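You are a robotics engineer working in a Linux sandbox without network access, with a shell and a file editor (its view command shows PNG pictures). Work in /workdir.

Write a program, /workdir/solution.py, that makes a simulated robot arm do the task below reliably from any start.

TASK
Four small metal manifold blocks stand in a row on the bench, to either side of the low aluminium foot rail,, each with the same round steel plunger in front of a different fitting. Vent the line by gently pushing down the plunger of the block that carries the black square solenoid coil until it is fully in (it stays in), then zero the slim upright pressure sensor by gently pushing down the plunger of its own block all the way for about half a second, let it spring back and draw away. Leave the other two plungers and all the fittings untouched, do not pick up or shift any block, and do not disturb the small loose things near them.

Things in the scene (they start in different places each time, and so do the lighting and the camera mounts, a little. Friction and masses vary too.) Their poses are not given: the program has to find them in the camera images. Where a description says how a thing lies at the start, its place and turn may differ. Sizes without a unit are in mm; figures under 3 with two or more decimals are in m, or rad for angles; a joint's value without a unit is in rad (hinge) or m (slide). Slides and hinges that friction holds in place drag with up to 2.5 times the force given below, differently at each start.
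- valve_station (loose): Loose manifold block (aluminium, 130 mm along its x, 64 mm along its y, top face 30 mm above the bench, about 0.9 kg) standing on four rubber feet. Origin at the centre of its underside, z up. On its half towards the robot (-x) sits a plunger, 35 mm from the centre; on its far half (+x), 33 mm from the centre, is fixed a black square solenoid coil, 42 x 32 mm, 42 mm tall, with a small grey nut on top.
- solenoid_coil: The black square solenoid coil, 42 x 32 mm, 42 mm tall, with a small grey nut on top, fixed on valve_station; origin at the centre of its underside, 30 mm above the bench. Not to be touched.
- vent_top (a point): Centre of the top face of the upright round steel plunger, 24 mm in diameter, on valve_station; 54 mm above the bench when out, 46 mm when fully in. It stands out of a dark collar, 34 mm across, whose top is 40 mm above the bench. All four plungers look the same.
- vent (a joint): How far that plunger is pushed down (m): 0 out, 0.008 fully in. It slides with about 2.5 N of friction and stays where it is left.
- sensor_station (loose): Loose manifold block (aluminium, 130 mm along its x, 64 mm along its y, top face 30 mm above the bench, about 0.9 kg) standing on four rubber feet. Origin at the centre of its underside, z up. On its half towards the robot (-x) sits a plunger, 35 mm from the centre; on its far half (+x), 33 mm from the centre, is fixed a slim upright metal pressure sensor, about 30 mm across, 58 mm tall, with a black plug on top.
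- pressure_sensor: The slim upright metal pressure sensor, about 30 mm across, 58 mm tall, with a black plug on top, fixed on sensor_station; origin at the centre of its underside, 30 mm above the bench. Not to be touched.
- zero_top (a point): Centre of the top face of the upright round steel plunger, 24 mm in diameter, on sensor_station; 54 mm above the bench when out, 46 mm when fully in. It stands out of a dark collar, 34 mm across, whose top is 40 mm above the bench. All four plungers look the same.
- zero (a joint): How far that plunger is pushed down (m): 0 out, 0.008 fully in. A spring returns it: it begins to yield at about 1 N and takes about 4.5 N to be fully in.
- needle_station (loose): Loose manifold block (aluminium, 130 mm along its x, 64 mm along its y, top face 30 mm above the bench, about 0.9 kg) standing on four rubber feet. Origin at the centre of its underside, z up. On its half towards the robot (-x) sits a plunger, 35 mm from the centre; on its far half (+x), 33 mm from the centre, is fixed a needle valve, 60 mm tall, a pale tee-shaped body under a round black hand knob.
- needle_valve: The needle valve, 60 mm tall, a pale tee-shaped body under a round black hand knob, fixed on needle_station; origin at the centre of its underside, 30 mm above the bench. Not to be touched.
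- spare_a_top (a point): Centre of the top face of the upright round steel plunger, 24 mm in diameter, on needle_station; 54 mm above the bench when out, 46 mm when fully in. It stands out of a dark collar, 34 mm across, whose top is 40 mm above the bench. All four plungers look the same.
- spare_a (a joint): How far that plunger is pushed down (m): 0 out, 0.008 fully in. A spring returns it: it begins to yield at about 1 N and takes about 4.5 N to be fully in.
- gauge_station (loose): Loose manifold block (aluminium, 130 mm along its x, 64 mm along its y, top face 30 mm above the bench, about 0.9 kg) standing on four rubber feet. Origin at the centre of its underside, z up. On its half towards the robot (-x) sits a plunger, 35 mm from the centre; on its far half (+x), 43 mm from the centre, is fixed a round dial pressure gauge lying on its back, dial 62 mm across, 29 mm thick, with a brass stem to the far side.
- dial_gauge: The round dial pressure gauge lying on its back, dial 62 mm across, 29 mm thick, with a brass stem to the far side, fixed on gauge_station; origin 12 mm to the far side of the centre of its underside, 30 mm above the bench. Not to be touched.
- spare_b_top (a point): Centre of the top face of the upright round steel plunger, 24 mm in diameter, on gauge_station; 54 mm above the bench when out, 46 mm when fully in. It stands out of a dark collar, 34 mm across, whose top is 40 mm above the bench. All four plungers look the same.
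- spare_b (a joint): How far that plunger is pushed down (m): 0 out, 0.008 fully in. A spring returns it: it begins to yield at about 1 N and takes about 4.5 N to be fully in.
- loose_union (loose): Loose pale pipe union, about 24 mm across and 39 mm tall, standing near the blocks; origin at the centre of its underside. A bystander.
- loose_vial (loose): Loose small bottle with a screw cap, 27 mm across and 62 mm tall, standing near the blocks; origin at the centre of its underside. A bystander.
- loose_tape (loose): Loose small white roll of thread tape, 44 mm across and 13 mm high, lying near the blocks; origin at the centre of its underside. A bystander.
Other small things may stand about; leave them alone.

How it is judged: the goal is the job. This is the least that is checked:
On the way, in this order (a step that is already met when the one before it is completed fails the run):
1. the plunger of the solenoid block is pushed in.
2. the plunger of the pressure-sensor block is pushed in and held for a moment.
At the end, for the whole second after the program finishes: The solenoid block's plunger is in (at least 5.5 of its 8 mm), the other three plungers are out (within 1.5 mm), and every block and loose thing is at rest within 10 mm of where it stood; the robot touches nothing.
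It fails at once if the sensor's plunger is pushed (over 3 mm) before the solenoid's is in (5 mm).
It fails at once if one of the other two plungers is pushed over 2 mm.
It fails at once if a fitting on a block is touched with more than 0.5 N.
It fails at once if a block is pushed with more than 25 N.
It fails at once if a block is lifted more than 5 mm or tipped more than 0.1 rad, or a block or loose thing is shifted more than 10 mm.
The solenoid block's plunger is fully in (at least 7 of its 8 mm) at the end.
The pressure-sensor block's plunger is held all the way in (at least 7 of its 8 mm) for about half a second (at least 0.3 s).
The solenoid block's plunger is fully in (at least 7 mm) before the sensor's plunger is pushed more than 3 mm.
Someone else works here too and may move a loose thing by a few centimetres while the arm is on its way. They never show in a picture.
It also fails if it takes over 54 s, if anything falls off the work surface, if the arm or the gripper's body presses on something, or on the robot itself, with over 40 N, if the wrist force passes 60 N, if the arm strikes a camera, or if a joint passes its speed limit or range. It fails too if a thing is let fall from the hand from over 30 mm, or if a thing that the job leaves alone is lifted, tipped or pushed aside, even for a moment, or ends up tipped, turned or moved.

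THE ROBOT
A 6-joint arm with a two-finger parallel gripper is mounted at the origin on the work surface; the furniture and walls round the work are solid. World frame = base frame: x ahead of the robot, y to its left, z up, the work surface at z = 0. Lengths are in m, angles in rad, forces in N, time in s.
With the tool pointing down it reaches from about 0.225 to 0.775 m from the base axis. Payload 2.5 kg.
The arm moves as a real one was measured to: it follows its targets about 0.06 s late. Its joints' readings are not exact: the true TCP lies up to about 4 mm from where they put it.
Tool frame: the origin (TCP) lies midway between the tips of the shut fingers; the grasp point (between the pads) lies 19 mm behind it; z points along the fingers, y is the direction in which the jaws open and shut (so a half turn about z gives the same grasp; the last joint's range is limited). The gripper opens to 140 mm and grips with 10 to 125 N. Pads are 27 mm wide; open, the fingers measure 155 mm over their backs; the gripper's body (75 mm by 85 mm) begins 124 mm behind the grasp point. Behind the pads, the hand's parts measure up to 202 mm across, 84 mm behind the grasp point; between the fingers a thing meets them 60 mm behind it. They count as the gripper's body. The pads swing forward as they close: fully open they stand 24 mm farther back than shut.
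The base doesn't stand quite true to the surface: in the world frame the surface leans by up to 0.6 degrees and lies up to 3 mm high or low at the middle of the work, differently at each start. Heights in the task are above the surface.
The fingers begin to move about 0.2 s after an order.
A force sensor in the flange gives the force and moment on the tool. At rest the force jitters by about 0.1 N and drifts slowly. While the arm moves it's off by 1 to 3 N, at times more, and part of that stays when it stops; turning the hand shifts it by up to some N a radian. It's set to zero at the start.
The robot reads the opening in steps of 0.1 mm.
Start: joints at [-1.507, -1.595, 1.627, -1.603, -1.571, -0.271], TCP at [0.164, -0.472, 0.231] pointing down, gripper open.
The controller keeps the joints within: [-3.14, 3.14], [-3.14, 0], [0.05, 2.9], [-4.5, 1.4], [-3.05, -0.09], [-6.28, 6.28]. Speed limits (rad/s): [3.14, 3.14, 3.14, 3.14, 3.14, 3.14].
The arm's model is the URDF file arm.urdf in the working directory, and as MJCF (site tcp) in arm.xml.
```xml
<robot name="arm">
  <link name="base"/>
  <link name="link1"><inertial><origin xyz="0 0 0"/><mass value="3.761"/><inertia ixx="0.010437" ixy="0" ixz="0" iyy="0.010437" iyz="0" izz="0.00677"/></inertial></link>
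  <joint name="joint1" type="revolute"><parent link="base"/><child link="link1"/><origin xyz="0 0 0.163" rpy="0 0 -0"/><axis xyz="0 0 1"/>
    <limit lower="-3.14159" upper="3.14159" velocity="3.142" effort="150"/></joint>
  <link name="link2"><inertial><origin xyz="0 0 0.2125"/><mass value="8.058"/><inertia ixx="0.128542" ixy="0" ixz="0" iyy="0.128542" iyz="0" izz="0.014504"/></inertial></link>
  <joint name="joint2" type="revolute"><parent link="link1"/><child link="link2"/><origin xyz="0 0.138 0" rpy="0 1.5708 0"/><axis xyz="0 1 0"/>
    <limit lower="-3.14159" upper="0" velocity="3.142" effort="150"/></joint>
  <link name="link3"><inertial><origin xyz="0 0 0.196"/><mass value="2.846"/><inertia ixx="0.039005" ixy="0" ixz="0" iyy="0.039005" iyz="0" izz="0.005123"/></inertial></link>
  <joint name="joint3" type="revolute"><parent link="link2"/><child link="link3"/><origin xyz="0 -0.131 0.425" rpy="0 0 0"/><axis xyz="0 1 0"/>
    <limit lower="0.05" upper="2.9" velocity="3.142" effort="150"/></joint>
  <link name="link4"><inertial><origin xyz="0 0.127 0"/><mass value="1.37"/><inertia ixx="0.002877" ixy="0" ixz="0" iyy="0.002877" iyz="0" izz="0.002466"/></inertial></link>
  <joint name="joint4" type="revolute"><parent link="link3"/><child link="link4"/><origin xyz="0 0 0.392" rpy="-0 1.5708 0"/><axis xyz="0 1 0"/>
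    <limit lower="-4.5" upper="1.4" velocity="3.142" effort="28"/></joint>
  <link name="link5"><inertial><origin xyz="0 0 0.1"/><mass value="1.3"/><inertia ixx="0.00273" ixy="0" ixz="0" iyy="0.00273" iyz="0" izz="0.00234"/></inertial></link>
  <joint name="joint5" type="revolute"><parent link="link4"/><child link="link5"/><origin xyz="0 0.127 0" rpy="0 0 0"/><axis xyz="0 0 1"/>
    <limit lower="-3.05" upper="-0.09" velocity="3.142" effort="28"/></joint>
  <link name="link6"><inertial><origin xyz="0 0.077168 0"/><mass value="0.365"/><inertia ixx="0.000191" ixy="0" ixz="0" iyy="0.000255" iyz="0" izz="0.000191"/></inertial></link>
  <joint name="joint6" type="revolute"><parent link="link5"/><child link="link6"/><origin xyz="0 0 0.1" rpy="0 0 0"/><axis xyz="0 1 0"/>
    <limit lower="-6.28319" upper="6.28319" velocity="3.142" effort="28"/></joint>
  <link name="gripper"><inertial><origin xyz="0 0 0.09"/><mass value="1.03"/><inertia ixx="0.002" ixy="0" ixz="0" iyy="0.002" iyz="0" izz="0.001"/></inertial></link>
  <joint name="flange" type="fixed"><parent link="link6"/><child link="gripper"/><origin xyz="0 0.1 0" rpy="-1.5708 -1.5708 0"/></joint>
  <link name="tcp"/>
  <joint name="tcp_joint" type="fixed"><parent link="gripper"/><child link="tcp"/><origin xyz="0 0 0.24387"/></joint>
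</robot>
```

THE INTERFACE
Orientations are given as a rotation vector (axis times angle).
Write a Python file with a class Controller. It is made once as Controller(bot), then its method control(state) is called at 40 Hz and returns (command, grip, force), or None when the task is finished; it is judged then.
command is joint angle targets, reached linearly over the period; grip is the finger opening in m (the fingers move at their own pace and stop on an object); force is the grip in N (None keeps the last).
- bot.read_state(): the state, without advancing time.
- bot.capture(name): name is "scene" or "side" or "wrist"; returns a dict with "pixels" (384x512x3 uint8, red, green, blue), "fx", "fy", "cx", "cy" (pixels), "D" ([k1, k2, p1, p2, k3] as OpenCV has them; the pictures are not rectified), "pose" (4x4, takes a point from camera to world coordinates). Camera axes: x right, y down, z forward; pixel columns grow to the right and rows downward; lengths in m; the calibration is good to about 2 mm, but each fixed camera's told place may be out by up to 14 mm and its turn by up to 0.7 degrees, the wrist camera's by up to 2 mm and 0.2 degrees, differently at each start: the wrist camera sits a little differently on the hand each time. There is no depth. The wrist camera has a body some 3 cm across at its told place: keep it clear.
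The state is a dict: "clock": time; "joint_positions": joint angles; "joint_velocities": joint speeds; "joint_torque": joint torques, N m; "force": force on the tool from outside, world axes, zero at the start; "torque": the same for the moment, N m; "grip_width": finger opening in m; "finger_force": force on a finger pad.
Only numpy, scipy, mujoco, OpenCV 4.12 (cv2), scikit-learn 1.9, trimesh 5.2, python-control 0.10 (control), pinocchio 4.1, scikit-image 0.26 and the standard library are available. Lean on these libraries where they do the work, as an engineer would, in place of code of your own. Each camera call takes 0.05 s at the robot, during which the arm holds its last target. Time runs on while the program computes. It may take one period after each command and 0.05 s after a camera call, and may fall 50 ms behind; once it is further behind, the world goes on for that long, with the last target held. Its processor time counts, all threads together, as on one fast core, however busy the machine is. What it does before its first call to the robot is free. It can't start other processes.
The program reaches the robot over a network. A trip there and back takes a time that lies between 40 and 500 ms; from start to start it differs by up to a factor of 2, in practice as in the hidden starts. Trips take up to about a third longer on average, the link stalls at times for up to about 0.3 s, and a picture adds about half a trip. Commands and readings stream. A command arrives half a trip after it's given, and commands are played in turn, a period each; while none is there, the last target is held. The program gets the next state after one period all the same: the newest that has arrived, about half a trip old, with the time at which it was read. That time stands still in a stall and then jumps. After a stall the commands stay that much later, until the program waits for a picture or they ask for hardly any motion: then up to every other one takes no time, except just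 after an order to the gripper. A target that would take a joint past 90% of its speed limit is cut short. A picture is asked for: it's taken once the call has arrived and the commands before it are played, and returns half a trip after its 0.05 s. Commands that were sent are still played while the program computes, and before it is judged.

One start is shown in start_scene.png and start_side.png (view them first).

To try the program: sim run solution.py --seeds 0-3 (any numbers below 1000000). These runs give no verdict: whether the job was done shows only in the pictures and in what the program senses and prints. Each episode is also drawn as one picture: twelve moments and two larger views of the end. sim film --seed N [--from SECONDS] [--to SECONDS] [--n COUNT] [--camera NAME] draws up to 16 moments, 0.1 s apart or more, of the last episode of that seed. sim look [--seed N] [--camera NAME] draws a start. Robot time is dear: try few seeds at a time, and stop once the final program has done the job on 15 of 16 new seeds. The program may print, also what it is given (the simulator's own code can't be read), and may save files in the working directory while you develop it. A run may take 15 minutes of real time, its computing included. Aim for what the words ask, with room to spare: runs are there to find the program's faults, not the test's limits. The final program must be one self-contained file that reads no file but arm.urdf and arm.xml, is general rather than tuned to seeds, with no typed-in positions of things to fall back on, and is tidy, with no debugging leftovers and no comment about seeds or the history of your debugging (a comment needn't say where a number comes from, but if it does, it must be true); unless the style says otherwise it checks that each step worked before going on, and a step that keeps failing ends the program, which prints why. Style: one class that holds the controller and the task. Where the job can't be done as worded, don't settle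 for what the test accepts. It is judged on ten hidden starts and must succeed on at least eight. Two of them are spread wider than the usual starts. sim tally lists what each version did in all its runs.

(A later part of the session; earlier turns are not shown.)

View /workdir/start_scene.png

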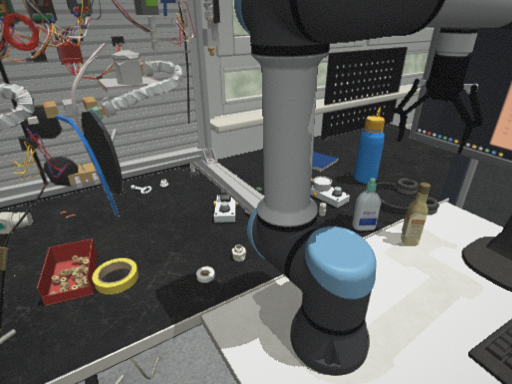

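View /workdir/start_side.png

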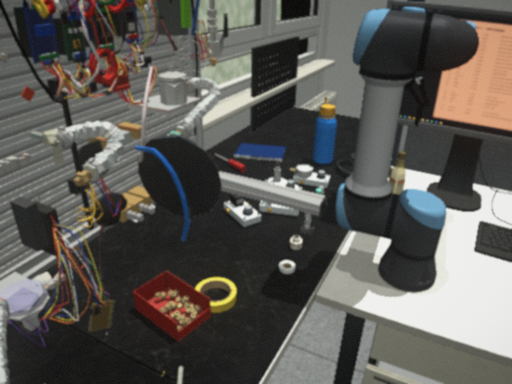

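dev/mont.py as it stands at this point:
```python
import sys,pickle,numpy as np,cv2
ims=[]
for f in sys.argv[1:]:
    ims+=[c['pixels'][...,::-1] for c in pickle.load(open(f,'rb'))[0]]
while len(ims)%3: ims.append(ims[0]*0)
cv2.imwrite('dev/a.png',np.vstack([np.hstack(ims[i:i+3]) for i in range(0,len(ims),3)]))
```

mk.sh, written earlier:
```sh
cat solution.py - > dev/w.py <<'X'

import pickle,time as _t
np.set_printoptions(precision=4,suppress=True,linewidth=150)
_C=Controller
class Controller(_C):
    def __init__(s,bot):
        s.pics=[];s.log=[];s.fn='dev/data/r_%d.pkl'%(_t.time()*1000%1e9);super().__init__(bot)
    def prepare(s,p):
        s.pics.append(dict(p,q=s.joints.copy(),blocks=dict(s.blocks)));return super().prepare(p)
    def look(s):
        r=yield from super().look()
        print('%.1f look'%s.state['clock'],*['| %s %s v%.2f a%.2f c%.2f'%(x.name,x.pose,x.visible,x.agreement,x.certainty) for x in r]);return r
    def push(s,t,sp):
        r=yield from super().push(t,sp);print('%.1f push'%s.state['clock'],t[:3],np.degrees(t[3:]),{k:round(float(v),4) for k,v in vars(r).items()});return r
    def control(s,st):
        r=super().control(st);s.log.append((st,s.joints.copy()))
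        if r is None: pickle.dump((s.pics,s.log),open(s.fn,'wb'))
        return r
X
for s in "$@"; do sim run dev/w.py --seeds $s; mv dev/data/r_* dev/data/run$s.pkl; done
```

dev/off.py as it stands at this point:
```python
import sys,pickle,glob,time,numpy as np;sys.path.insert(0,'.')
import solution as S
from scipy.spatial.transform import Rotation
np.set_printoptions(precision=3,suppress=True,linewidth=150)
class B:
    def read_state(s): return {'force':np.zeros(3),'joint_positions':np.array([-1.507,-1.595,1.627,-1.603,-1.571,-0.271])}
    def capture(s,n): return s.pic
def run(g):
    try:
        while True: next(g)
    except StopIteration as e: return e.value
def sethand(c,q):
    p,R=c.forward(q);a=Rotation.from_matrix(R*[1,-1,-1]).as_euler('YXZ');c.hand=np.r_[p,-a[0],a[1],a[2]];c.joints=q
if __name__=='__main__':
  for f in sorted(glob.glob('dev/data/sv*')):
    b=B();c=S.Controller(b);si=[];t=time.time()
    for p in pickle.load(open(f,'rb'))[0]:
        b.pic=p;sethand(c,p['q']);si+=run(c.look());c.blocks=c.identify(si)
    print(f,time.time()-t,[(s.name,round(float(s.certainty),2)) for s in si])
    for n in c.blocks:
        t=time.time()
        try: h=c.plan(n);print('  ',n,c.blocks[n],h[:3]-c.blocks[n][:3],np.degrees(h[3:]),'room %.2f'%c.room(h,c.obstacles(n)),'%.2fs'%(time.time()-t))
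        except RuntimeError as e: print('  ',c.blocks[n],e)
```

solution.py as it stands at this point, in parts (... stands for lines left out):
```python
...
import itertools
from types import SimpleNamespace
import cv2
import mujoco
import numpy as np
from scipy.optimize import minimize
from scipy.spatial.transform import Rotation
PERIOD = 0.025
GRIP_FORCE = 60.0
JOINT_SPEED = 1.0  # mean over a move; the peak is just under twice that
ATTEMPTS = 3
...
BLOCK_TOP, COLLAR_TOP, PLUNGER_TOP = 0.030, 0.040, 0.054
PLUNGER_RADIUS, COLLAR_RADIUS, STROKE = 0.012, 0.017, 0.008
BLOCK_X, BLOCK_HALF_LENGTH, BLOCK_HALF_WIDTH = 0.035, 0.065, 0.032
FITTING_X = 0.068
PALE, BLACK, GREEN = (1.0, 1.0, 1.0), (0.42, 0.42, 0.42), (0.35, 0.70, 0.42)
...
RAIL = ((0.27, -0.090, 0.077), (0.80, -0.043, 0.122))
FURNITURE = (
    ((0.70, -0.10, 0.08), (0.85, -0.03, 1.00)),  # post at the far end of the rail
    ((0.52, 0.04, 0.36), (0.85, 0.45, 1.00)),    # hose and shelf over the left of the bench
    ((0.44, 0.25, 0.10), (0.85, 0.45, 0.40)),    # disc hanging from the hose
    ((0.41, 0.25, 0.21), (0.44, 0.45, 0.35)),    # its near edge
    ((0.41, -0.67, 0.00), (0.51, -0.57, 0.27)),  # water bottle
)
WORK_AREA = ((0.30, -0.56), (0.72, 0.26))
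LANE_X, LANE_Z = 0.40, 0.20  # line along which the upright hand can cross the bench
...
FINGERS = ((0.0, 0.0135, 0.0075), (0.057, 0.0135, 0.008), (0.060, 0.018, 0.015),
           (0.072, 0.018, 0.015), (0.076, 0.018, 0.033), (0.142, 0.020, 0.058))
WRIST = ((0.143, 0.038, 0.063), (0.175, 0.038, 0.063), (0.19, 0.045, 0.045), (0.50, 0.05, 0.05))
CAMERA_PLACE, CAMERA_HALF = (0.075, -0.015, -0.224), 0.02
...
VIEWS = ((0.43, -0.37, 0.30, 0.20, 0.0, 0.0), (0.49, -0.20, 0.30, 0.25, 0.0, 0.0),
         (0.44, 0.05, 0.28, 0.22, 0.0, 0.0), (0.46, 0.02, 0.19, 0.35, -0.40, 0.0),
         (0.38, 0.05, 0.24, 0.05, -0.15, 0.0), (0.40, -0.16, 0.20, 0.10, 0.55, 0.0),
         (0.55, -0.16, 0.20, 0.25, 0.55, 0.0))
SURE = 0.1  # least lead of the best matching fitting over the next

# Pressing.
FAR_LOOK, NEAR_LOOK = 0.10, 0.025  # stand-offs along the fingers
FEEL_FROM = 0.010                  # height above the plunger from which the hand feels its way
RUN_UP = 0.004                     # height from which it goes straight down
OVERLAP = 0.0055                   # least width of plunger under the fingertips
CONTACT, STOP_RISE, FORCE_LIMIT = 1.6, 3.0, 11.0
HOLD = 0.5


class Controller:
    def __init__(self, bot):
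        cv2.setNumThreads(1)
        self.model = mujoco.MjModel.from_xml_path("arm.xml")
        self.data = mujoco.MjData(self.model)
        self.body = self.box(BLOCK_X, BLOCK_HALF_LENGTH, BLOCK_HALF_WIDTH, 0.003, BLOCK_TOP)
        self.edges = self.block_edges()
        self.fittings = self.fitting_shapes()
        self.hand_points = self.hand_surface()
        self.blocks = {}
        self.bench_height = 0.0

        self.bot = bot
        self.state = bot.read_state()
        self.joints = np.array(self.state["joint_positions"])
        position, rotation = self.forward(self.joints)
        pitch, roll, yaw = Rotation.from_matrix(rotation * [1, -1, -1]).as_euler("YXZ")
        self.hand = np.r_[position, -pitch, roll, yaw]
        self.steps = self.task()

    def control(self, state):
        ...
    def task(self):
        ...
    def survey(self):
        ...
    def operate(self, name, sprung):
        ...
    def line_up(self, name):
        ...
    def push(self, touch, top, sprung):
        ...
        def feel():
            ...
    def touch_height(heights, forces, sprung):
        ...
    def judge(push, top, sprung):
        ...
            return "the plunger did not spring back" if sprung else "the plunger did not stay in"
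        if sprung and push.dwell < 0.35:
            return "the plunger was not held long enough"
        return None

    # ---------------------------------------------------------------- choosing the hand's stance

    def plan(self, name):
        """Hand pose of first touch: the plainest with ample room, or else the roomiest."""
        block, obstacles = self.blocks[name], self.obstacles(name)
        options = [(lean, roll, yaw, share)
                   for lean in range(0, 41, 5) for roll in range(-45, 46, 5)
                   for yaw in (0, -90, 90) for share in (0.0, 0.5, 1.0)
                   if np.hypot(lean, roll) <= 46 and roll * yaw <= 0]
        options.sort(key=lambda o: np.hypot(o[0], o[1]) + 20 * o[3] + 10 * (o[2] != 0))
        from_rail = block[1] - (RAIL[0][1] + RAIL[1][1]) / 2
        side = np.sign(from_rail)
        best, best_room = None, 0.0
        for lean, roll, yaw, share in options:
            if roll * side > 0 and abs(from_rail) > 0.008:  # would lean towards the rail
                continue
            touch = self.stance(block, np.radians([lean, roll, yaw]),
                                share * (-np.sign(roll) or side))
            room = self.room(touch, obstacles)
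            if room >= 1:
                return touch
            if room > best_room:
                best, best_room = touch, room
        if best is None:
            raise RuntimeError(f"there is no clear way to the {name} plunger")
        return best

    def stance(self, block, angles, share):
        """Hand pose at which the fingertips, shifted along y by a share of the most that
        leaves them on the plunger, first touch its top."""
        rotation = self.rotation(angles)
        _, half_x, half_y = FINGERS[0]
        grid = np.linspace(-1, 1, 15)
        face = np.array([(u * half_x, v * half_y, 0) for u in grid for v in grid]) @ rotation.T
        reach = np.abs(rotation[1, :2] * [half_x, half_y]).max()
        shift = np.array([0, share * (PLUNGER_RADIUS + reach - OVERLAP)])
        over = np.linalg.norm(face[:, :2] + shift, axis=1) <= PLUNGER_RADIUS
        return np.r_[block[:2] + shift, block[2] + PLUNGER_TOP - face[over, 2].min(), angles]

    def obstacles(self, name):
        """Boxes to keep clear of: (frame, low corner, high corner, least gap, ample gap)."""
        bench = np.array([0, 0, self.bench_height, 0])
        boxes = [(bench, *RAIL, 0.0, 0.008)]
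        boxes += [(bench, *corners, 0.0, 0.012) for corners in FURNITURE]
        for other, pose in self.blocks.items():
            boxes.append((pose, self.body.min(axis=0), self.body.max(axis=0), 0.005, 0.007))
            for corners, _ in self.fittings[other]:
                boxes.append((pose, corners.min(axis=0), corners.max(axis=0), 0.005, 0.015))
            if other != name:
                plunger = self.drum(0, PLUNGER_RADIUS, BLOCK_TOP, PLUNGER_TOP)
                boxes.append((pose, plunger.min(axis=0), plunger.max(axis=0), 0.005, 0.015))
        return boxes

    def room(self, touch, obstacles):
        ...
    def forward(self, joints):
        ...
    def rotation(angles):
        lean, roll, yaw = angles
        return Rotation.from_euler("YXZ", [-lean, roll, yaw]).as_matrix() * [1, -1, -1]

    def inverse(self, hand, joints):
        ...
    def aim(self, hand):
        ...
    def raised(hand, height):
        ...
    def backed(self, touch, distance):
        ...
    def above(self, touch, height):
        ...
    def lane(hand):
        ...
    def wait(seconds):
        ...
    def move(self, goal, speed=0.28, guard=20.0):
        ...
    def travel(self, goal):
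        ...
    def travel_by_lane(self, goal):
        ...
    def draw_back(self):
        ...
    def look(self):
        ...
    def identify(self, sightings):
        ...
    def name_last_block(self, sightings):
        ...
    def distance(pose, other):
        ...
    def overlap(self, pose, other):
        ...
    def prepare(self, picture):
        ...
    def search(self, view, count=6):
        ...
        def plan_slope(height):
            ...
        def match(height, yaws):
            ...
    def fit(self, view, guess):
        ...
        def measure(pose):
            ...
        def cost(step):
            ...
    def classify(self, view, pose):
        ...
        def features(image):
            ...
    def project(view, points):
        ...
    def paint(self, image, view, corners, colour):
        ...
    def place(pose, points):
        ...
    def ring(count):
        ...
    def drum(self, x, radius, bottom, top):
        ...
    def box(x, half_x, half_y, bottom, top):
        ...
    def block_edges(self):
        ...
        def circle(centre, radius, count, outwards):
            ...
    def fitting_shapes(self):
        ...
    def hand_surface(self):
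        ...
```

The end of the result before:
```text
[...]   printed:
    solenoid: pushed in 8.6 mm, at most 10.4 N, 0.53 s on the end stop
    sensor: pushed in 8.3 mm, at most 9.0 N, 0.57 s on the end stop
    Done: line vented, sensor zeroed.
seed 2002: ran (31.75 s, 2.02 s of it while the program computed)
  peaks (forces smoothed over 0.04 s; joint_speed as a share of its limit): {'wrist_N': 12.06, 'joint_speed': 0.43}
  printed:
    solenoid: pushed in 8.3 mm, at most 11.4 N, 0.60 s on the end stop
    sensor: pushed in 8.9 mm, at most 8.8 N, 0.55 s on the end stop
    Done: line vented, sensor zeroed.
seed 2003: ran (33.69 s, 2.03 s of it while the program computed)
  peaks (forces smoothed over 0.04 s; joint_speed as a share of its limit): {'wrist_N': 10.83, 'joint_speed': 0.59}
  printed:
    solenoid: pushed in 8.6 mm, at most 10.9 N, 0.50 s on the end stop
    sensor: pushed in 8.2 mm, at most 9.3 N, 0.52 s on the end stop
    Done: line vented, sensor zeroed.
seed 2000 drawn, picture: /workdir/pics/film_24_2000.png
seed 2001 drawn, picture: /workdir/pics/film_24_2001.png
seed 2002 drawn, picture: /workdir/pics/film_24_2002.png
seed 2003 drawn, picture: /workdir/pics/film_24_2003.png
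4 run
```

```bash
cd /workdir; sim run solution.py --seeds 2004-2009 | grep -v drawn
```

View /workdir/pics/film_24_2003.png

```text
seed 2004: ran (42.07 s, 2.57 s of it while the program computed)
  peaks (forces smoothed over 0.04 s; joint_speed as a share of its limit): {'wrist_N': 9.99, 'joint_speed': 0.57}
  printed:
    solenoid: pushed in 8.4 mm, at most 9.9 N, 0.53 s on the end stop
    sensor: the plunger stopped after 5.8 mm
    sensor: pushed in 8.4 mm, at most 8.9 N, 0.49 s on the end stop
    Done: line vented, sensor zeroed.
seed 2005: ran (32.77 s, 2.67 s of it while the program computed)
  peaks (forces smoothed over 0.04 s; joint_speed as a share of its limit): {'wrist_N': 10.83, 'joint_speed': 0.59}
  printed:
    solenoid: pushed in 8.5 mm, at most 6.7 N, 0.53 s on the end stop
    sensor: pushed in 8.2 mm, at most 10.3 N, 0.55 s on the end stop
    Done: line vented, sensor zeroed.
seed 2006: ran (32.91 s, 2.07 s of it while the program computed)
  peaks (forces smoothed over 0.04 s; joint_speed as a share of its limit): {'wrist_N': 13.24, 'joint_speed': 0.49}
  printed:
    solenoid: pushed in 8.2 mm, at most 13.0 N, 0.54 s on the end stop
    sensor: pushed in 8.9 mm, at most 9.0 N, 0.55 s on the end stop
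    Done: line vented, sensor zeroed.
seed 2007: ran (29.87 s, 2.04 s of it while the program computed)
  peaks (forces smoothed over 0.04 s; joint_speed as a share of its limit): {'wrist_N': 10.4, 'joint_speed': 0.43}
  printed:
    solenoid: pushed in 8.2 mm, at most 10.4 N, 0.60 s on the end stop
    sensor: pushed in 8.4 mm, at most 9.5 N, 0.57 s on the end stop
    Done: line vented, sensor zeroed.
seed 2008: ran (33.19 s, 2.02 s of it while the program computed)
  peaks (forces smoothed over 0.04 s; joint_speed as a share of its limit): {'wrist_N': 11.79, 'joint_speed': 0.56}
  printed:
    solenoid: pushed in 8.2 mm, at most 9.4 N, 0.60 s on the end stop
    sensor: pushed in 8.2 mm, at most 10.3 N, 0.55 s on the end stop
    Done: line vented, sensor zeroed.
seed 2009: ran (31.94 s, 2.08 s of it while the program computed)
  peaks (forces smoothed over 0.04 s; joint_speed as a share of its limit): {'wrist_N': 13.43, 'joint_speed': 0.57}
  printed:
    solenoid: pushed in 8.2 mm, at most 12.9 N, 0.57 s on the end stop
    sensor: pushed in 8.2 mm, at most 9.4 N, 0.52 s on the end stop
    Done: line vented, sensor zeroed.
6 run
```

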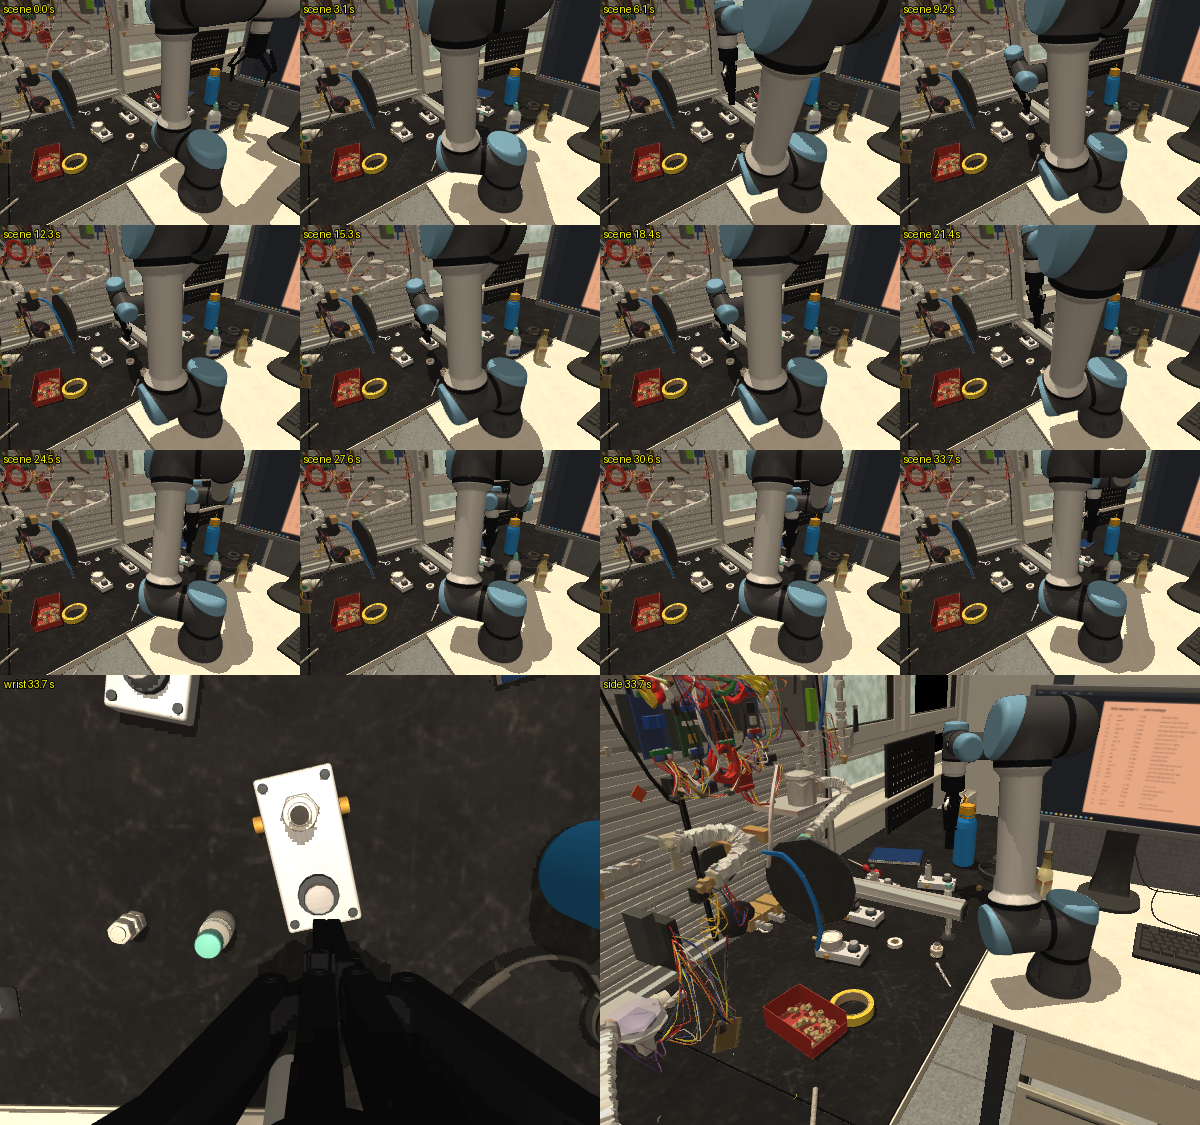

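```bash
cd /workdir; sim run solution.py --seeds 2010-2015 | grep -v drawn; sim tally; python - <<'E'
import cv2,glob,numpy as np
I=[]
for s in range(2000,2016):
    m=cv2.resize(cv2.imread(glob.glob('pics/film_*_%d.png'%s)[0])[675:,:600],(420,315),interpolation=cv2.INTER_AREA);cv2.putText(m,str(s),(340,20),0,.7,(0,255,255),2);I.append(m)
cv2.imwrite('dev/a.png',np.vstack([np.hstack(I[i:i+4]) for i in range(0,16,4)]))
E
```

View /workdir/dev/a.png

```text
seed 2010: ran (37.02 s, 2.13 s of it while the program computed)
  peaks (forces smoothed over 0.04 s; joint_speed as a share of its limit): {'wrist_N': 14.3, 'joint_speed': 0.6}
  printed:
    solenoid: pushed in 8.3 mm, at most 11.3 N, 0.64 s on the end stop
    sensor: pushed in 7.9 mm, at most 9.0 N, 0.55 s on the end stop
    Done: line vented, sensor zeroed.
seed 2011: ran (18.88 s, 1.56 s of it while the program computed)
  peaks (forces smoothed over 0.04 s; joint_speed as a share of its limit): {'wrist_N': 12.03, 'joint_speed': 0.43}
  printed:
    solenoid: pushed in 8.2 mm, at most 11.4 N, 0.57 s on the end stop
    Stopped: there is no clear way to the sensor plunger
seed 2012: ran (31.33 s, 1.89 s of it while the program computed)
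  peaks (forces smoothed over 0.04 s; joint_speed as a share of its limit): {'wrist_N': 13.82, 'joint_speed': 0.43}
  printed:
    solenoid: pushed in 8.3 mm, at most 12.6 N, 0.55 s on the end stop
    sensor: pushed in 8.4 mm, at most 9.0 N, 0.57 s on the end stop
    Done: line vented, sensor zeroed.
seed 2013: ran (30.68 s, 2.02 s of it while the program computed)
  peaks (forces smoothed over 0.04 s; joint_speed as a share of its limit): {'wrist_N': 10.45, 'joint_speed': 0.56}
  printed:
    solenoid: pushed in 8.1 mm, at most 9.2 N, 0.57 s on the end stop
    sensor: pushed in 7.5 mm, at most 9.1 N, 0.52 s on the end stop
    Done: line vented, sensor zeroed.
seed 2014: ran (31.52 s, 2.04 s of it while the program computed)
  peaks (forces smoothed over 0.04 s; joint_speed as a share of its limit): {'wrist_N': 10.63, 'joint_speed': 0.59}
  printed:
    solenoid: pushed in 8.5 mm, at most 8.4 N, 0.53 s on the end stop
    sensor: pushed in 8.3 mm, at most 9.7 N, 0.62 s on the end stop
    Done: line vented, sensor zeroed.
seed 2015: ran (18.79 s, 1.42 s of it while the program computed)
  peaks (forces smoothed over 0.04 s; joint_speed as a share of its limit): {'wrist_N': 11.61, 'joint_speed': 0.43}
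  printed:
    solenoid: pushed in 8.3 mm, at most 12.3 N, 0.60 s on the end stop
    Stopped: there is no clear way to the sensor plunger
6 run
version 1, dev/p0.py: 1 runs, on seeds 1; peak wrist force 0 N, highest fall 0 mm, largest shift of a thing to be left alone 0 mm
version 2, dev/p1.py: 1 runs, on seeds 1; peak wrist force 46 N, highest fall 0 mm, largest shift of a thing to be left alone 0 mm
version 3, dev/p1.py: 1 runs, on seeds 1; peak wrist force 1 N, highest fall 0 mm, largest shift of a thing to be left alone 0 mm
version 4, dev/p2.py: 1 runs, on seeds 1; peak wrist force 16 N, highest fall 0 mm, largest shift of a thing to be left alone 0 mm
version 5, dev/p3.py: 6 runs, on seeds 6,11,20,23,28,43; peak wrist force 4 N, highest fall 0 mm, largest shift of a thing to be left alone 0 mm
version 6, dev/p4.py: 1 runs, on seeds 20; peak wrist force 2 N, highest fall 0 mm, largest shift of a thing to be left alone 0 mm
version 7, dev/w.py: 2 runs, on seeds 11,23; peak wrist force 12 N, highest fall 0 mm, largest shift of a thing to be left alone 0 mm
version 8, dev/w.py: 5 runs, on seeds 100-104; peak wrist force 13 N, highest fall 0 mm, largest shift of a thing to be left alone 0 mm
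version 9, dev/w.py: 1 runs, on seeds 23; peak wrist force 10 N, highest fall 0 mm, largest shift of a thing to be left alone 0 mm
version 10, dev/w.py: 1 runs, on seeds 6; peak wrist force 10 N, highest fall 0 mm, largest shift of a thing to be left alone 0 mm
version 11, solution.py as it stands: 16 runs, on seeds 2000-2015; peak wrist force 14 N, highest fall 0 mm, largest shift of a thing to be left alone 0 mm
```

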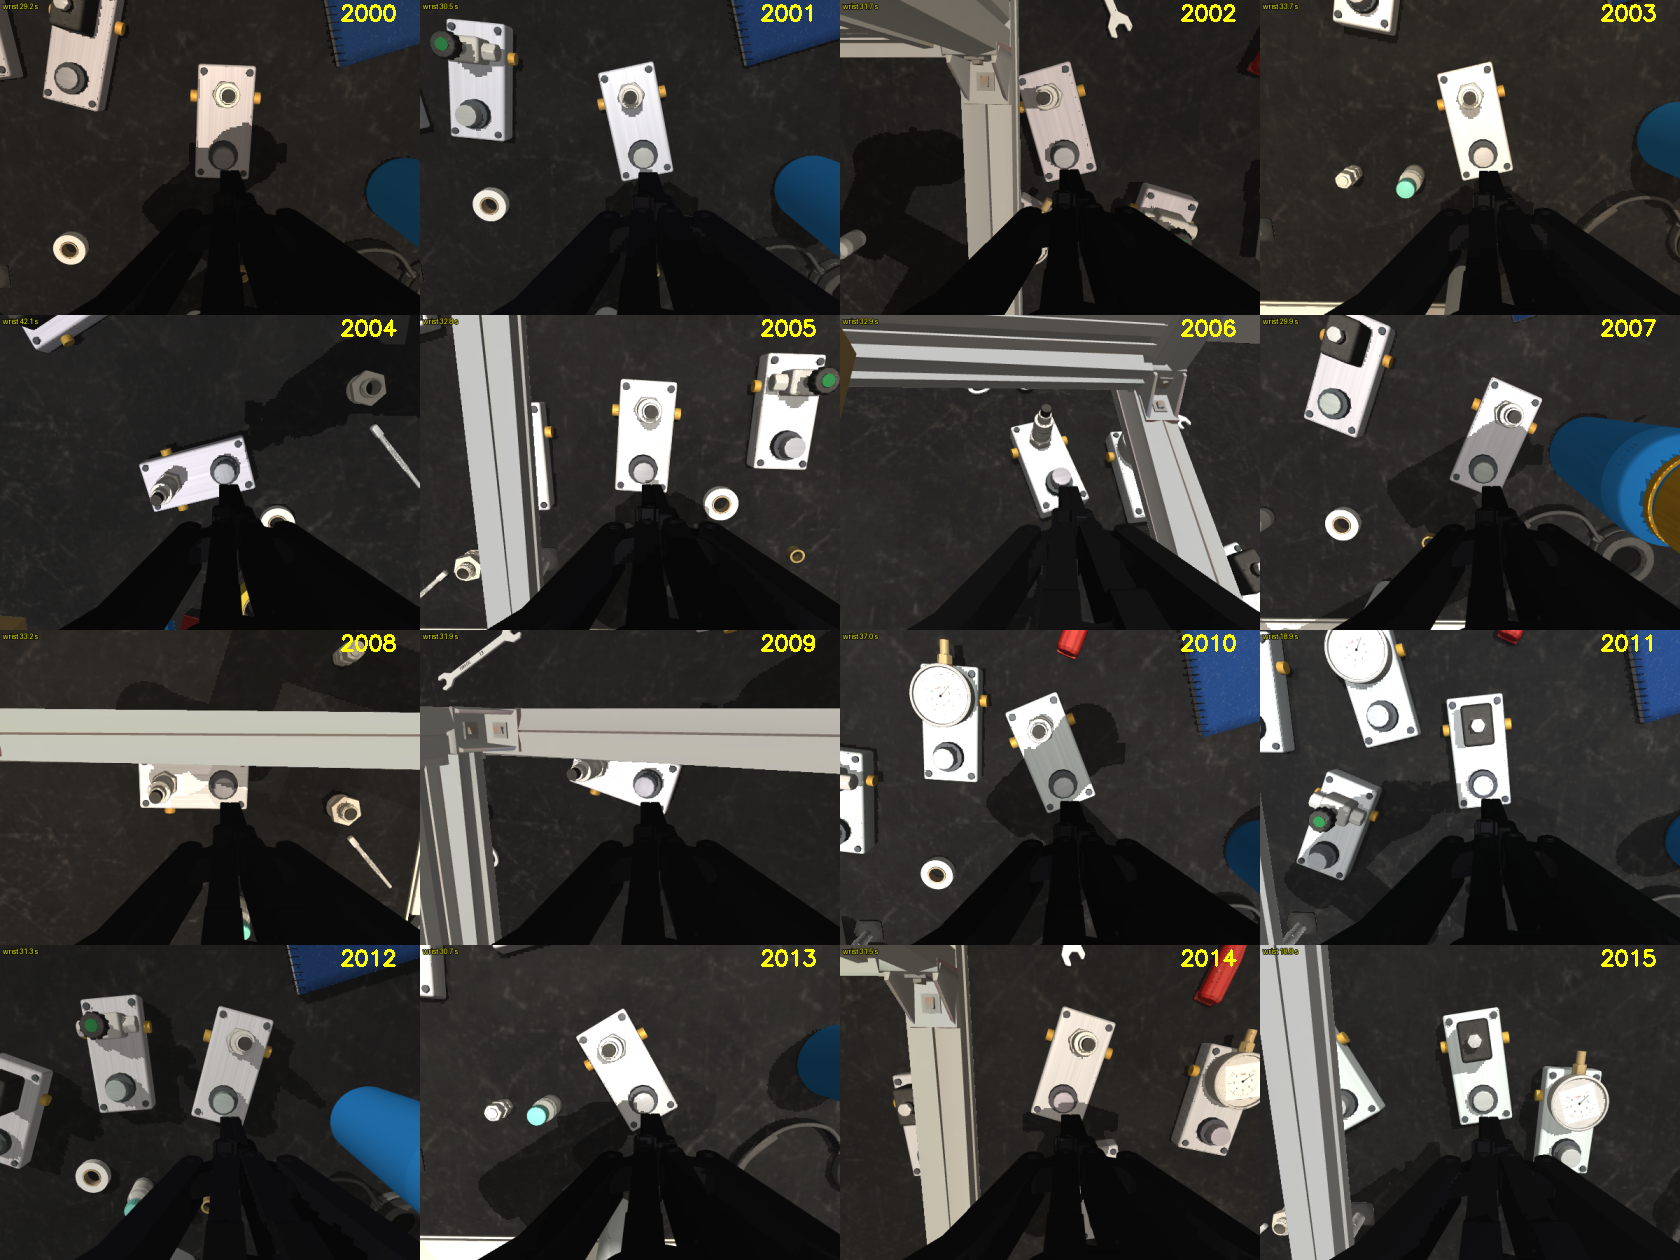

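```bash
cd /workdir; bash dev/mk.sh; cat >> dev/w.py <<'E'
def _t2(s):
    yield from s.survey(); print(repr(s.blocks), s.bench_height)
Controller.task=_t2
E
for s in 2011 2015; do sim run dev/w.py --seeds $s; mv dev/data/r_* dev/data/run$s.pkl; done; python dev/mont.py dev/data/run2011.pkl dev/data/run2015.pkl
```

View /workdir/dev/a.png

```text
seed 2011: ran (5.81 s, 0.82 s of it while the program computed)
  peaks (forces smoothed over 0.04 s; joint_speed as a share of its limit): {'wrist_N': 3.16, 'joint_speed': 0.43}
  printed:
    1.6 look | solenoid [ 0.5298 -0.3248 -0.0005  0.108 ] v1.00 a0.84 c0.54 | needle [ 0.4404 -0.1295 -0.0014 -0.4178] v1.00 a0.73 c0.43 | gauge [ 0.6065 -0.2133 -0.0009  0.2367] v0.93 a0.65 c0.93 | sensor [ 0.5953 -0.0628 -0.002  -0.0001] v0.38 a0.84 c0.04
    2.9 look | solenoid [ 0.5294 -0.3231 -0.0007  0.1055] v1.00 a0.80 c0.57 | gauge [ 0.6058 -0.2112  0.0014  0.2395] v1.00 a0.75 c0.81 | needle [ 0.4401 -0.1278 -0.0019 -0.4177] v0.46 a0.87 c0.60
    4.4 look | gauge [ 0.6046 -0.2096  0.0008  0.24  ] v1.00 a0.60 c0.96 | needle [ 0.4382 -0.1276 -0.0003 -0.4061] v0.63 a0.57 c0.45 | sensor [ 0.5942 -0.059  -0.0009 -0.0112] v0.37 a0.86 c0.03
    {'gauge': array([ 0.6046, -0.2096,  0.0008,  0.24  ]), 'needle': array([ 0.4401, -0.1278, -0.0019, -0.4177]), 'solenoid': array([ 0.5294, -0.3231, -0.0007,  0.1055]), 'sensor': array([ 0.5953, -0.0628, -0.002 , -0.0001])} -0.0007681259722806121
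seed 2011 drawn, picture: /workdir/pics/film_37_2011.png
1 run
seed 2015: ran (6.07 s, 0.91 s of it while the program computed)
  peaks (forces smoothed over 0.04 s; joint_speed as a share of its limit): {'wrist_N': 3.17, 'joint_speed': 0.43}
  printed:
    1.7 look | gauge [ 0.4256 -0.3367  0.0007 -0.0547] v0.94 a0.84 c0.44 | solenoid [ 0.4906 -0.2362 -0.      0.1521] v1.00 a0.79 c0.52 | None [ 0.4856 -0.0715 -0.0035  0.5114] v0.37 a0.86 c0.00
    3.0 look | needle [ 0.5659  0.1334 -0.0015  0.4059] v0.83 a0.66 c0.05 | solenoid [ 0.4901 -0.2343 -0.0012  0.1466] v0.58 a0.85 c0.56 | gauge [ 0.4241 -0.3347  0.0025 -0.0554] v0.36 a0.72 c0.81
    4.7 look | needle [ 0.5636  0.1354 -0.0007  0.4076] v1.00 a0.77 c0.36 | solenoid [ 0.4875 -0.2328  0.0009  0.1499] v0.99 a0.63 c0.49 | sensor [ 0.4822 -0.0685 -0.001   0.5041] v0.33 a0.87 c0.23
    {'gauge': array([ 0.4241, -0.3347,  0.0025, -0.0554]), 'solenoid': array([ 0.4901, -0.2343, -0.0012,  0.1466]), 'needle': array([ 0.5636,  0.1354, -0.0007,  0.4076]), 'sensor': array([ 0.4822, -0.0685, -0.001 ,  0.5041])} -0.0006823174105685303
seed 2015 drawn, picture: /workdir/pics/film_38_2015.png
1 run
```

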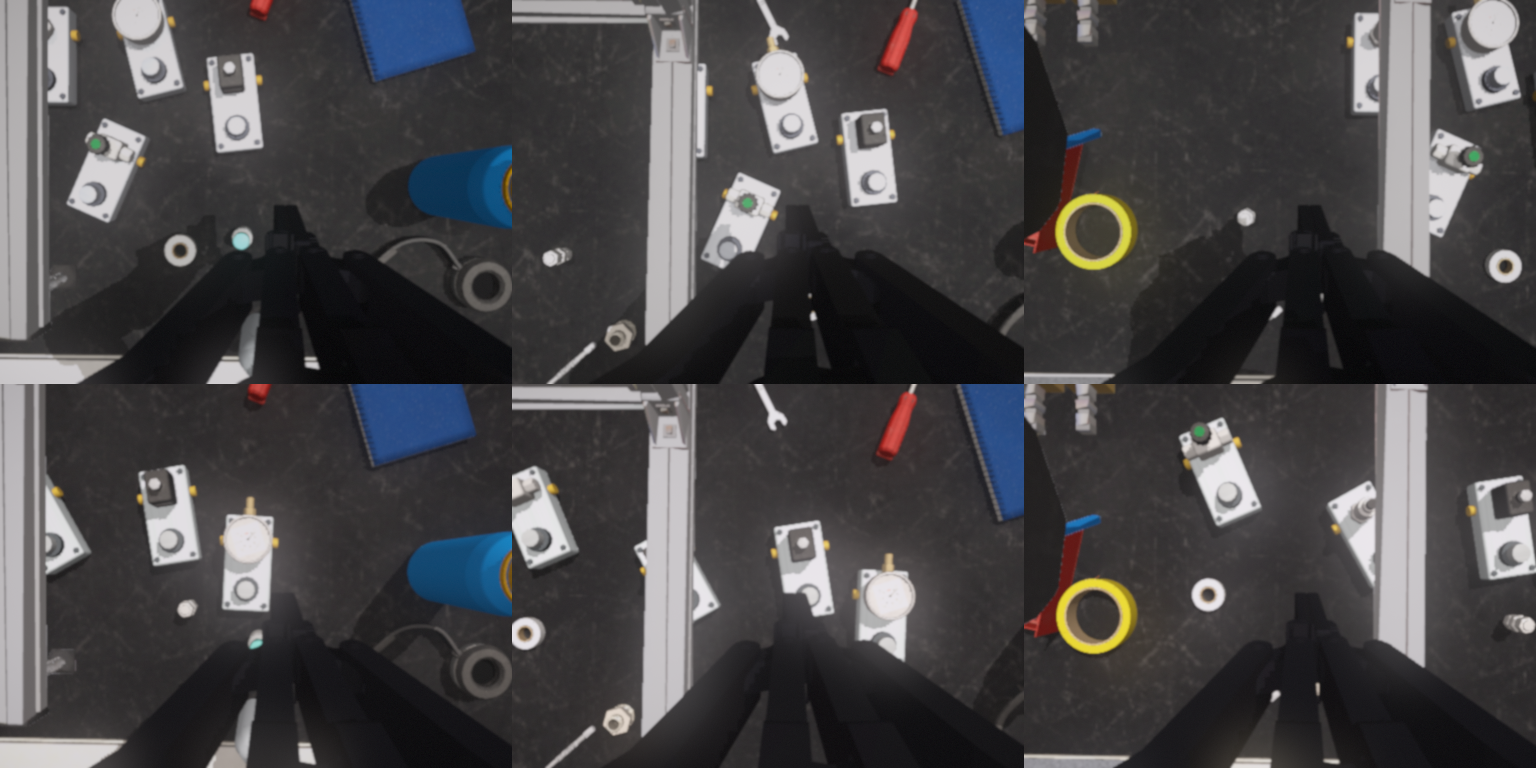

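```bash
cd /workdir; cp solution.py dev/v11.py; python - <<'E'
s=open('solution.py').read()
def rep(a,b):
    global s
    assert s.count(a)==1,a
    s=s.replace(a,b)
rep('''pitch, roll, yaw = Rotation.from_matrix(rotation * [1, -1, -1]).as_euler("YXZ")''','''roll, pitch, yaw = Rotation.from_matrix(rotation * [1, -1, -1]).as_euler("XYZ")''')
rep('''from_euler("YXZ", [-lean, roll, yaw])''','''from_euler("XYZ", [roll, -lean, yaw])''')
rep("RUN_UP = 0.004 ","RUN_UP = 0.003 ")
rep("OVERLAP = 0.0055 ","OVERLAP = 0.0045 ")
a=s.index('    def plan(');b=s.index('    def obstacles(')
s=s[:a]+'''    def plan(self, name):
        """Hand pose of first touch: the plainest with ample room, or else the roomiest."""
        block, obstacles = self.blocks[name], self.obstacles(name)
        options = [(lean, roll, yaw, share)
                   for lean in range(0, 41, 5) for roll in range(-50, 51, 5)
                   for yaw in (0, -90, 90) for share in (0.0, 0.5, 0.9, 1.0)
                   if np.hypot(lean, roll) <= 55 and roll * yaw <= 0]
        options.sort(key=lambda o: np.hypot(o[0], o[1]) + 25 * o[3] + 10 * (o[2] != 0))
        from_rail = block[1] - (RAIL[0][1] + RAIL[1][1]) / 2
        side = np.sign(from_rail)
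        best, best_room = None, 0.0
        for lean, roll, yaw, share in options:
            if roll * side > 0 and abs(from_rail) > 0.008:  # would lean towards the rail
                continue
            touch = self.stance(block, np.radians([lean, roll, yaw]), -np.sign(roll) or side, share)
            room = 0.0 if touch is None else self.room(touch, obstacles)
            if room >= 1:
                return touch
            if room > best_room:
                best, best_room = touch, room
        if best is None:
            raise RuntimeError(f"the hand cannot reach the {name} plunger without hitting "
                               "the rail, other furniture or a fitting")
        return best

    def stance(self, block, angles, side, share):
        """Hand pose at which the fingertips first touch the plunger, or None if they would
        land on its collar. Share 0 centres them; share 1 puts them on its rim on one side."""
        lean, roll, yaw = angles
        along, across = (self.rotation([lean, roll, 0]) * [1, -1, -1]).T[:2]
        half_along, half_across = FINGERS[0][1:] if yaw == 0 else FINGERS[0][:0:-1]
        u, v = np.mgrid[-1:1:25j, -1:1:25j].reshape(2, -1, 1)
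        face = u * half_along * along + v * half_across * across
        on_rim = side * (OVERLAP / np.cos(roll) - half_across) * across
        if lean > 0:
            on_rim -= (half_along - 0.003) * along  # near the lower end of the face
        shift = share * ([0, side * PLUNGER_RADIUS] - on_rim[:2])
        radius = np.linalg.norm(face[:, :2] + shift, axis=1)
        touching = face[radius <= PLUNGER_RADIUS, 2].min()
        overhang = touching - face[radius <= COLLAR_RADIUS, 2].min()
        if PLUNGER_TOP - STROKE - overhang < COLLAR_TOP + 0.0007:
            return None
        return np.r_[block[:2] + shift, block[2] + PLUNGER_TOP - touching, angles]

'''+s[b:]
open('solution.py','w').write(s)
E
sed -i "s/as_euler('YXZ');c.hand=np.r_\[p,-a\[0\],a\[1\],a\[2\]\]/as_euler('XYZ');c.hand=np.r_[p,-a[1],a[0],a[2]]/" dev/off.py
sed -i 's/range(300)/range(600)/' dev/mc.py; OMP_NUM_THREADS=1 python dev/mc.py; cat > dev/t2.py <<'E'
import sys;sys.path.insert(0,'dev')
from off import *
from numpy import array
c=S.Controller(B());c.bench_height=-.0007
for b in [{'gauge': array([ 0.6046, -0.2096,  0.0008,  0.24  ]), 'needle': array([ 0.4401, -0.1278, -0.0019, -0.4177]), 'solenoid': array([ 0.5294, -0.3231, -0.0007,  0.1055]), 'sensor': array([ 0.5953, -0.0628, -0.002 , -0.0001])},{'gauge': array([ 0.4241, -0.3347,  0.0025, -0.0554]), 'solenoid': array([ 0.4901, -0.2343, -0.0012,  0.1466]), 'needle': array([ 0.5636,  0.1354, -0.0007,  0.4076]), 'sensor': array([ 0.4822, -0.0685, -0.001 ,  0.5041])}]:
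  c.blocks=b
  for y in np.r_[b['sensor'][1],-.08:-.048:.003]:
    b['sensor'][1]=y;t=time.time()
    try: h=c.plan('sensor');print('%.4f'%y,(h[:3]-b['sensor'][:3])*1000,np.degrees(h[3:]),'%.2f %.2fs'%(c.room(h,c.obstacles('sensor')),time.time()-t))
    except RuntimeError: print(y,'no')
E
python dev/t2.py
```

```text
NOWAY (207, 'sensor', array([ 0.534, -0.064,  0.   , -0.025]))
NOWAY (319, 'sensor', array([ 0.545, -0.064,  0.   ,  0.432]))
NOWAY (433, 'solenoid', array([ 0.59 , -0.065,  0.   , -0.586]))
NOWAY (485, 'solenoid', array([ 0.537, -0.065,  0.   , -0.171]))
(25, 'sensor', array([ 0.43 , -0.06 ,  0.   , -0.351])) [ 20. -45.   0.] room 0.43 [np.float64(0.0033707216564241053), 0, 141]
(51, 'solenoid', array([ 0.446, -0.068,  0.   , -0.351])) [ 0. 45.  0.] room 0.12 [np.float64(0.0009264392476843182), 0, 102]
(58, 'sensor', array([ 0.442, -0.058,  0.   , -0.446])) [ 20. -45.   0.] room 0.62 [np.float64(0.0003545522640802101), 4, 195]
(60, 'solenoid', array([ 0.638, -0.055,  0.   ,  0.063])) [ 30. -35.   0.] room 0.68 [np.float64(0.0), 2, 72]
(60, 'sensor', array([ 0.471, -0.054,  0.   , -0.552])) [ 20. -45.   0.] room 0.95 [np.float64(0.0), 2, 9]
(64, 'sensor', array([ 0.47 , -0.055,  0.   , -0.515])) [ 20. -45.   0.] room 0.82 [np.float64(0.0), 3, 165]
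(75, 'sensor', array([ 0.638, -0.062,  0.   ,  0.426])) [ 35. -40.   0.] room 0.02 [np.float64(0.0), 2, 93]
(79, 'sensor', array([ 0.527, -0.057,  0.   ,  0.037])) [ 30. -30.   0.] room 0.23 [np.float64(0.002204974110196861), 0, 159]
(81, 'solenoid', array([ 0.564, -0.073,  0.   , -0.363])) [ 0. 45.  0.] room 0.48 [np.float64(0.003837602384854134), 0, 108]
(91, 'solenoid', array([ 0.463, -0.06 ,  0.   ,  0.502])) [ 20. -45.   0.] room 0.45 [np.float64(0.002341793165135858), 4, 144]
(91, 'sensor', array([ 0.461, -0.187,  0.   , -0.126])) [0. 0. 0.] room 1.00 [np.float64(0.002354451550393627), 4, 0]
(96, 'solenoid', array([ 0.488, -0.07 ,  0.   ,  0.612])) [ 0. 45.  0.] room 0.25 [np.float64(0.0018218476492482916), 0, 108]
(122, 'solenoid', array([ 0.442, -0.062,  0.   ,  0.007])) [ 20. -45.   0.] room 0.24 [np.float64(0.001943789255237649), 0, 108]
(129, 'sensor', array([ 0.613, -0.07 ,  0.   ,  0.363])) [ 0. 45.  0.] room 0.32 [np.float64(0.00236434716753681), 0, 168]
(147, 'solenoid', array([ 0.528, -0.07 ,  0.   , -0.269])) [ 0. 45.  0.] room 0.34 [np.float64(0.002496830780963015), 0, 111]
(167, 'sensor', array([ 0.429, -0.067,  0.   , -0.152])) [ 0. 45.  0.] room 0.08 [np.float64(0.0), 0, 96]
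(171, 'sensor', array([ 0.458, -0.062,  0.   ,  0.061])) [ 20. -45.   0.] room 0.22 [np.float64(0.0018016041528974701), 0, 108]
(222, 'solenoid', array([ 0.607, -0.049,  0.   , -0.521])) [ 30. -35.   0.] room 1.00 [np.float64(0.0), 2, 78]
(222, 'sensor', array([0.484, 0.095, 0.   , 0.276])) [  5.   0. -90.] room 1.00 [np.float64(0.0), 2, 18]
(249, 'sensor', array([ 0.4  , -0.055,  0.   ,  0.508])) [ 10. -45.   0.] room 0.97 [np.float64(0.00042637754056210064), 3, 159]
(257, 'solenoid', array([ 0.625, -0.039,  0.   , -0.192])) [ 35. -35.   0.] room 1.00 [np.float64(0.0), 2, 90]
(277, 'solenoid', array([ 0.404, -0.054,  0.   , -0.448])) [ 10. -45.   0.] room 1.00 [np.float64(0.0), 3, 141]
(277, 'sensor', array([ 0.606, -0.081,  0.   , -0.389])) [ 0. 35.  0.] room 1.00 [np.float64(0.0), 3, 0]
(280, 'solenoid', array([ 0.583, -0.059,  0.   , -0.091])) [ 30. -40.   0.] room 0.35 [np.float64(0.0027614104657880667), 0, 138]
(299, 'sensor', array([ 0.577, -0.069,  0.   ,  0.386])) [ 0. 45.  0.] room 0.15 [np.float64(0.001189300867799769), 0, 171]
(301, 'solenoid', array([ 0.611, -0.069,  0.   , -0.543])) [ 0. 45.  0.] room 0.18 [np.float64(0.0014719926255754392), 0, 114]
(327, 'solenoid', array([ 0.426, -0.071,  0.   , -0.503])) [ 0. 45.  0.] room 0.36 [np.float64(0.002701781464940359), 0, 96]
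(381, 'sensor', array([ 0.539, -0.058,  0.   , -0.233])) [ 25. -40.   0.] room 0.47 [np.float64(0.0036679426089030907), 0, 189]
(436, 'sensor', array([ 0.62 , -0.039,  0.   ,  0.602])) [ 35. -30.   0.] room 1.00 [np.float64(0.0006398919645996815), 2, 126]
(441, 'sensor', array([ 0.474, -0.057,  0.   ,  0.391])) [ 20. -45.   0.] room 0.66 [np.float64(0.0), 3, 183]
(452, 'solenoid', array([ 0.621, -0.055,  0.   ,  0.073])) [ 30. -35.   0.] room 0.66 [np.float64(0.0), 2, 75]
(452, 'sensor', array([ 0.573, -0.341,  0.   , -0.393])) [0. 0. 0.] room 1.00 [np.float64(0.0), 2, 9]
(459, 'solenoid', array([ 0.456, -0.068,  0.   , -0.522])) [ 0. 45.  0.] room 0.11 [np.float64(0.0008677516096790011), 0, 102]
(488, 'sensor', array([ 0.393, -0.056,  0.   ,  0.494])) [ 10. -45.   0.] room 0.80 [np.float64(0.002281591883761841), 4, 141]
(503, 'sensor', array([ 0.596, -0.066,  0.   , -0.136])) [ 0. 45.  0.] room 0.08 [np.float64(0.0), 0, 114]
(504, 'solenoid', array([ 0.393, -0.055,  0.   ,  0.116])) [ 10. -45.   0.] room 0.96 [np.float64(0.00045606416936253), 4, 141]
(504, 'sensor', array([ 0.612, -0.357,  0.   ,  0.198])) [0. 0. 0.] room 1.00 [np.float64(0.0004726559235177785), 4, 0]
(505, 'sensor', array([ 0.64 , -0.07 ,  0.   ,  0.013])) [ 0. 45.  0.] room 0.25 [np.float64(0.001880534834727715), 0, 159]
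(532, 'solenoid', array([ 0.613, -0.072,  0.   , -0.101])) [ 0. 45.  0.] room 0.47 [np.float64(0.0037433624589011485), 0, 117]
(551, 'solenoid', array([ 0.431, -0.072,  0.   ,  0.   ])) [ 0. 45.  0.] room 0.45 [np.float64(0.00358594880042586), 0, 99]
(560, 'solenoid', array([ 0.415, -0.071,  0.   ,  0.524])) [ 0. 45.  0.] room 0.37 [np.float64(0.0028052322469527373), 0, 96]
(561, 'solenoid', array([ 0.551, -0.07 ,  0.   , -0.531])) [ 0. 45.  0.] room 0.31 [np.float64(0.0021696762133450458), 0, 111]
(571, 'solenoid', array([ 0.573, -0.062,  0.   ,  0.322])) [ 30. -40.   0.] room 0.08 [np.float64(0.0005730045308804733), 0, 135]
(571, 'sensor', array([ 0.39 , -0.053,  0.   , -0.443])) [ 10. -45.   0.] room 1.00 [np.float64(0.0), 4, 177]
(575, 'sensor', array([ 0.551, -0.067,  0.   ,  0.484])) [ 0. 45.  0.] room 0.08 [np.float64(0.00023121952954667513), 0, 99]
(595, 'sensor', array([ 0.557, -0.066,  0.   , -0.088])) [ 0. 45.  0.] room 0.04 [np.float64(0.0), 0, 114]
1200 1196 [-1.115 -1.92   0.757 -3.392 -2.414 -1.946] [ 0.43  -0.807  2.477 -1.043 -0.842  1.63 ] 1.892314876194634 0.31066298484802246 6.2
[-1.059 -1.547  1.446 -1.569 -1.397 -1.05 ] 1.05 room 1.0
[-0.76  -1.707  1.628 -1.675 -1.4   -0.744] 1.7 room 1.0
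[-0.236 -1.92   1.838 -1.703 -1.52  -0.231] 2.625 room 0.31808585422089863
[ 0.034 -1.857  2.165 -2.243 -1.958 -0.11 ] 3.225 room 0.4071074500041111
[-0.091 -1.906  1.883 -1.613 -1.715 -0.1  ] 3.95 room 0.5531447579369658
[-1.019 -1.568  1.707 -1.279 -1.205 -1.072] 5.225 room 0.9618864397385516
[-0.859 -1.394  1.577 -1.491 -1.026 -0.862] 5.825 room 0.9422333086219539
1.6572562938065438
-0.0628 [ 9.093 16.62  58.367] [ 30. -40.   0.] 0.10 0.25s
-0.0800 [  0.    -13.644  52.566] [ 0. 35.  0.] 1.00 0.15s
-0.0770 [  0.    -12.803  53.116] [ 0. 45.  0.] 0.99 0.27s
-0.0740 [  0.    -12.803  53.116] [ 0. 45.  0.] 0.72 0.34s
-0.0710 [  0.    -12.803  53.116] [ 0. 45.  0.] 0.47 0.29s
-0.0680 [  0.    -12.803  53.116] [ 0. 45.  0.] 0.24 0.25s
-0.06499999999999999 no
-0.0620 [ 9.093 16.62  58.367] [ 30. -40.   0.] 0.18 0.25s
-0.0590 [ 8.601 17.117 59.53 ] [ 35. -40.   0.] 0.42 0.27s
-0.0560 [ 8.601 17.117 59.53 ] [ 35. -40.   0.] 0.70 0.18s
-0.0530 [ 8.601 17.117 59.53 ] [ 35. -40.   0.] 0.99 0.20s
-0.0500 [ 9.093 16.655 58.454] [ 30. -35.   0.] 1.00 0.16s
-0.0685 [  0.    -12.803  53.116] [ 0. 45.  0.] 0.14 0.24s
-0.0800 [  0.    -13.245  52.795] [ 0. 40.  0.] 1.00 0.20s
-0.0770 [  0.    -12.803  53.116] [ 0. 45.  0.] 0.90 0.24s
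-0.0740 [  0.    -12.803  53.116] [ 0. 45.  0.] 0.64 0.30s
-0.0710 [  0.    -12.803  53.116] [ 0. 45.  0.] 0.40 0.29s
-0.0680 [  0.    -12.803  53.116] [ 0. 45.  0.] 0.12 0.24s
-0.0650 [ 9.867 15.343 56.823] [ 20. -45.   0.] 0.01 0.23s
-0.0620 [ 9.867 15.343 56.823] [ 20. -45.   0.] 0.26 0.26s
-0.0590 [ 9.867 15.343 56.823] [ 20. -45.   0.] 0.53 0.28s
-0.0560 [ 9.867 15.343 56.823] [ 20. -45.   0.] 0.80 0.21s
-0.0530 [ 9.867 15.554 56.734] [ 20. -40.   0.] 0.99 0.24s
-0.0500 [10.142 15.354 55.776] [ 15. -30.   0.] 1.00 0.14s
```

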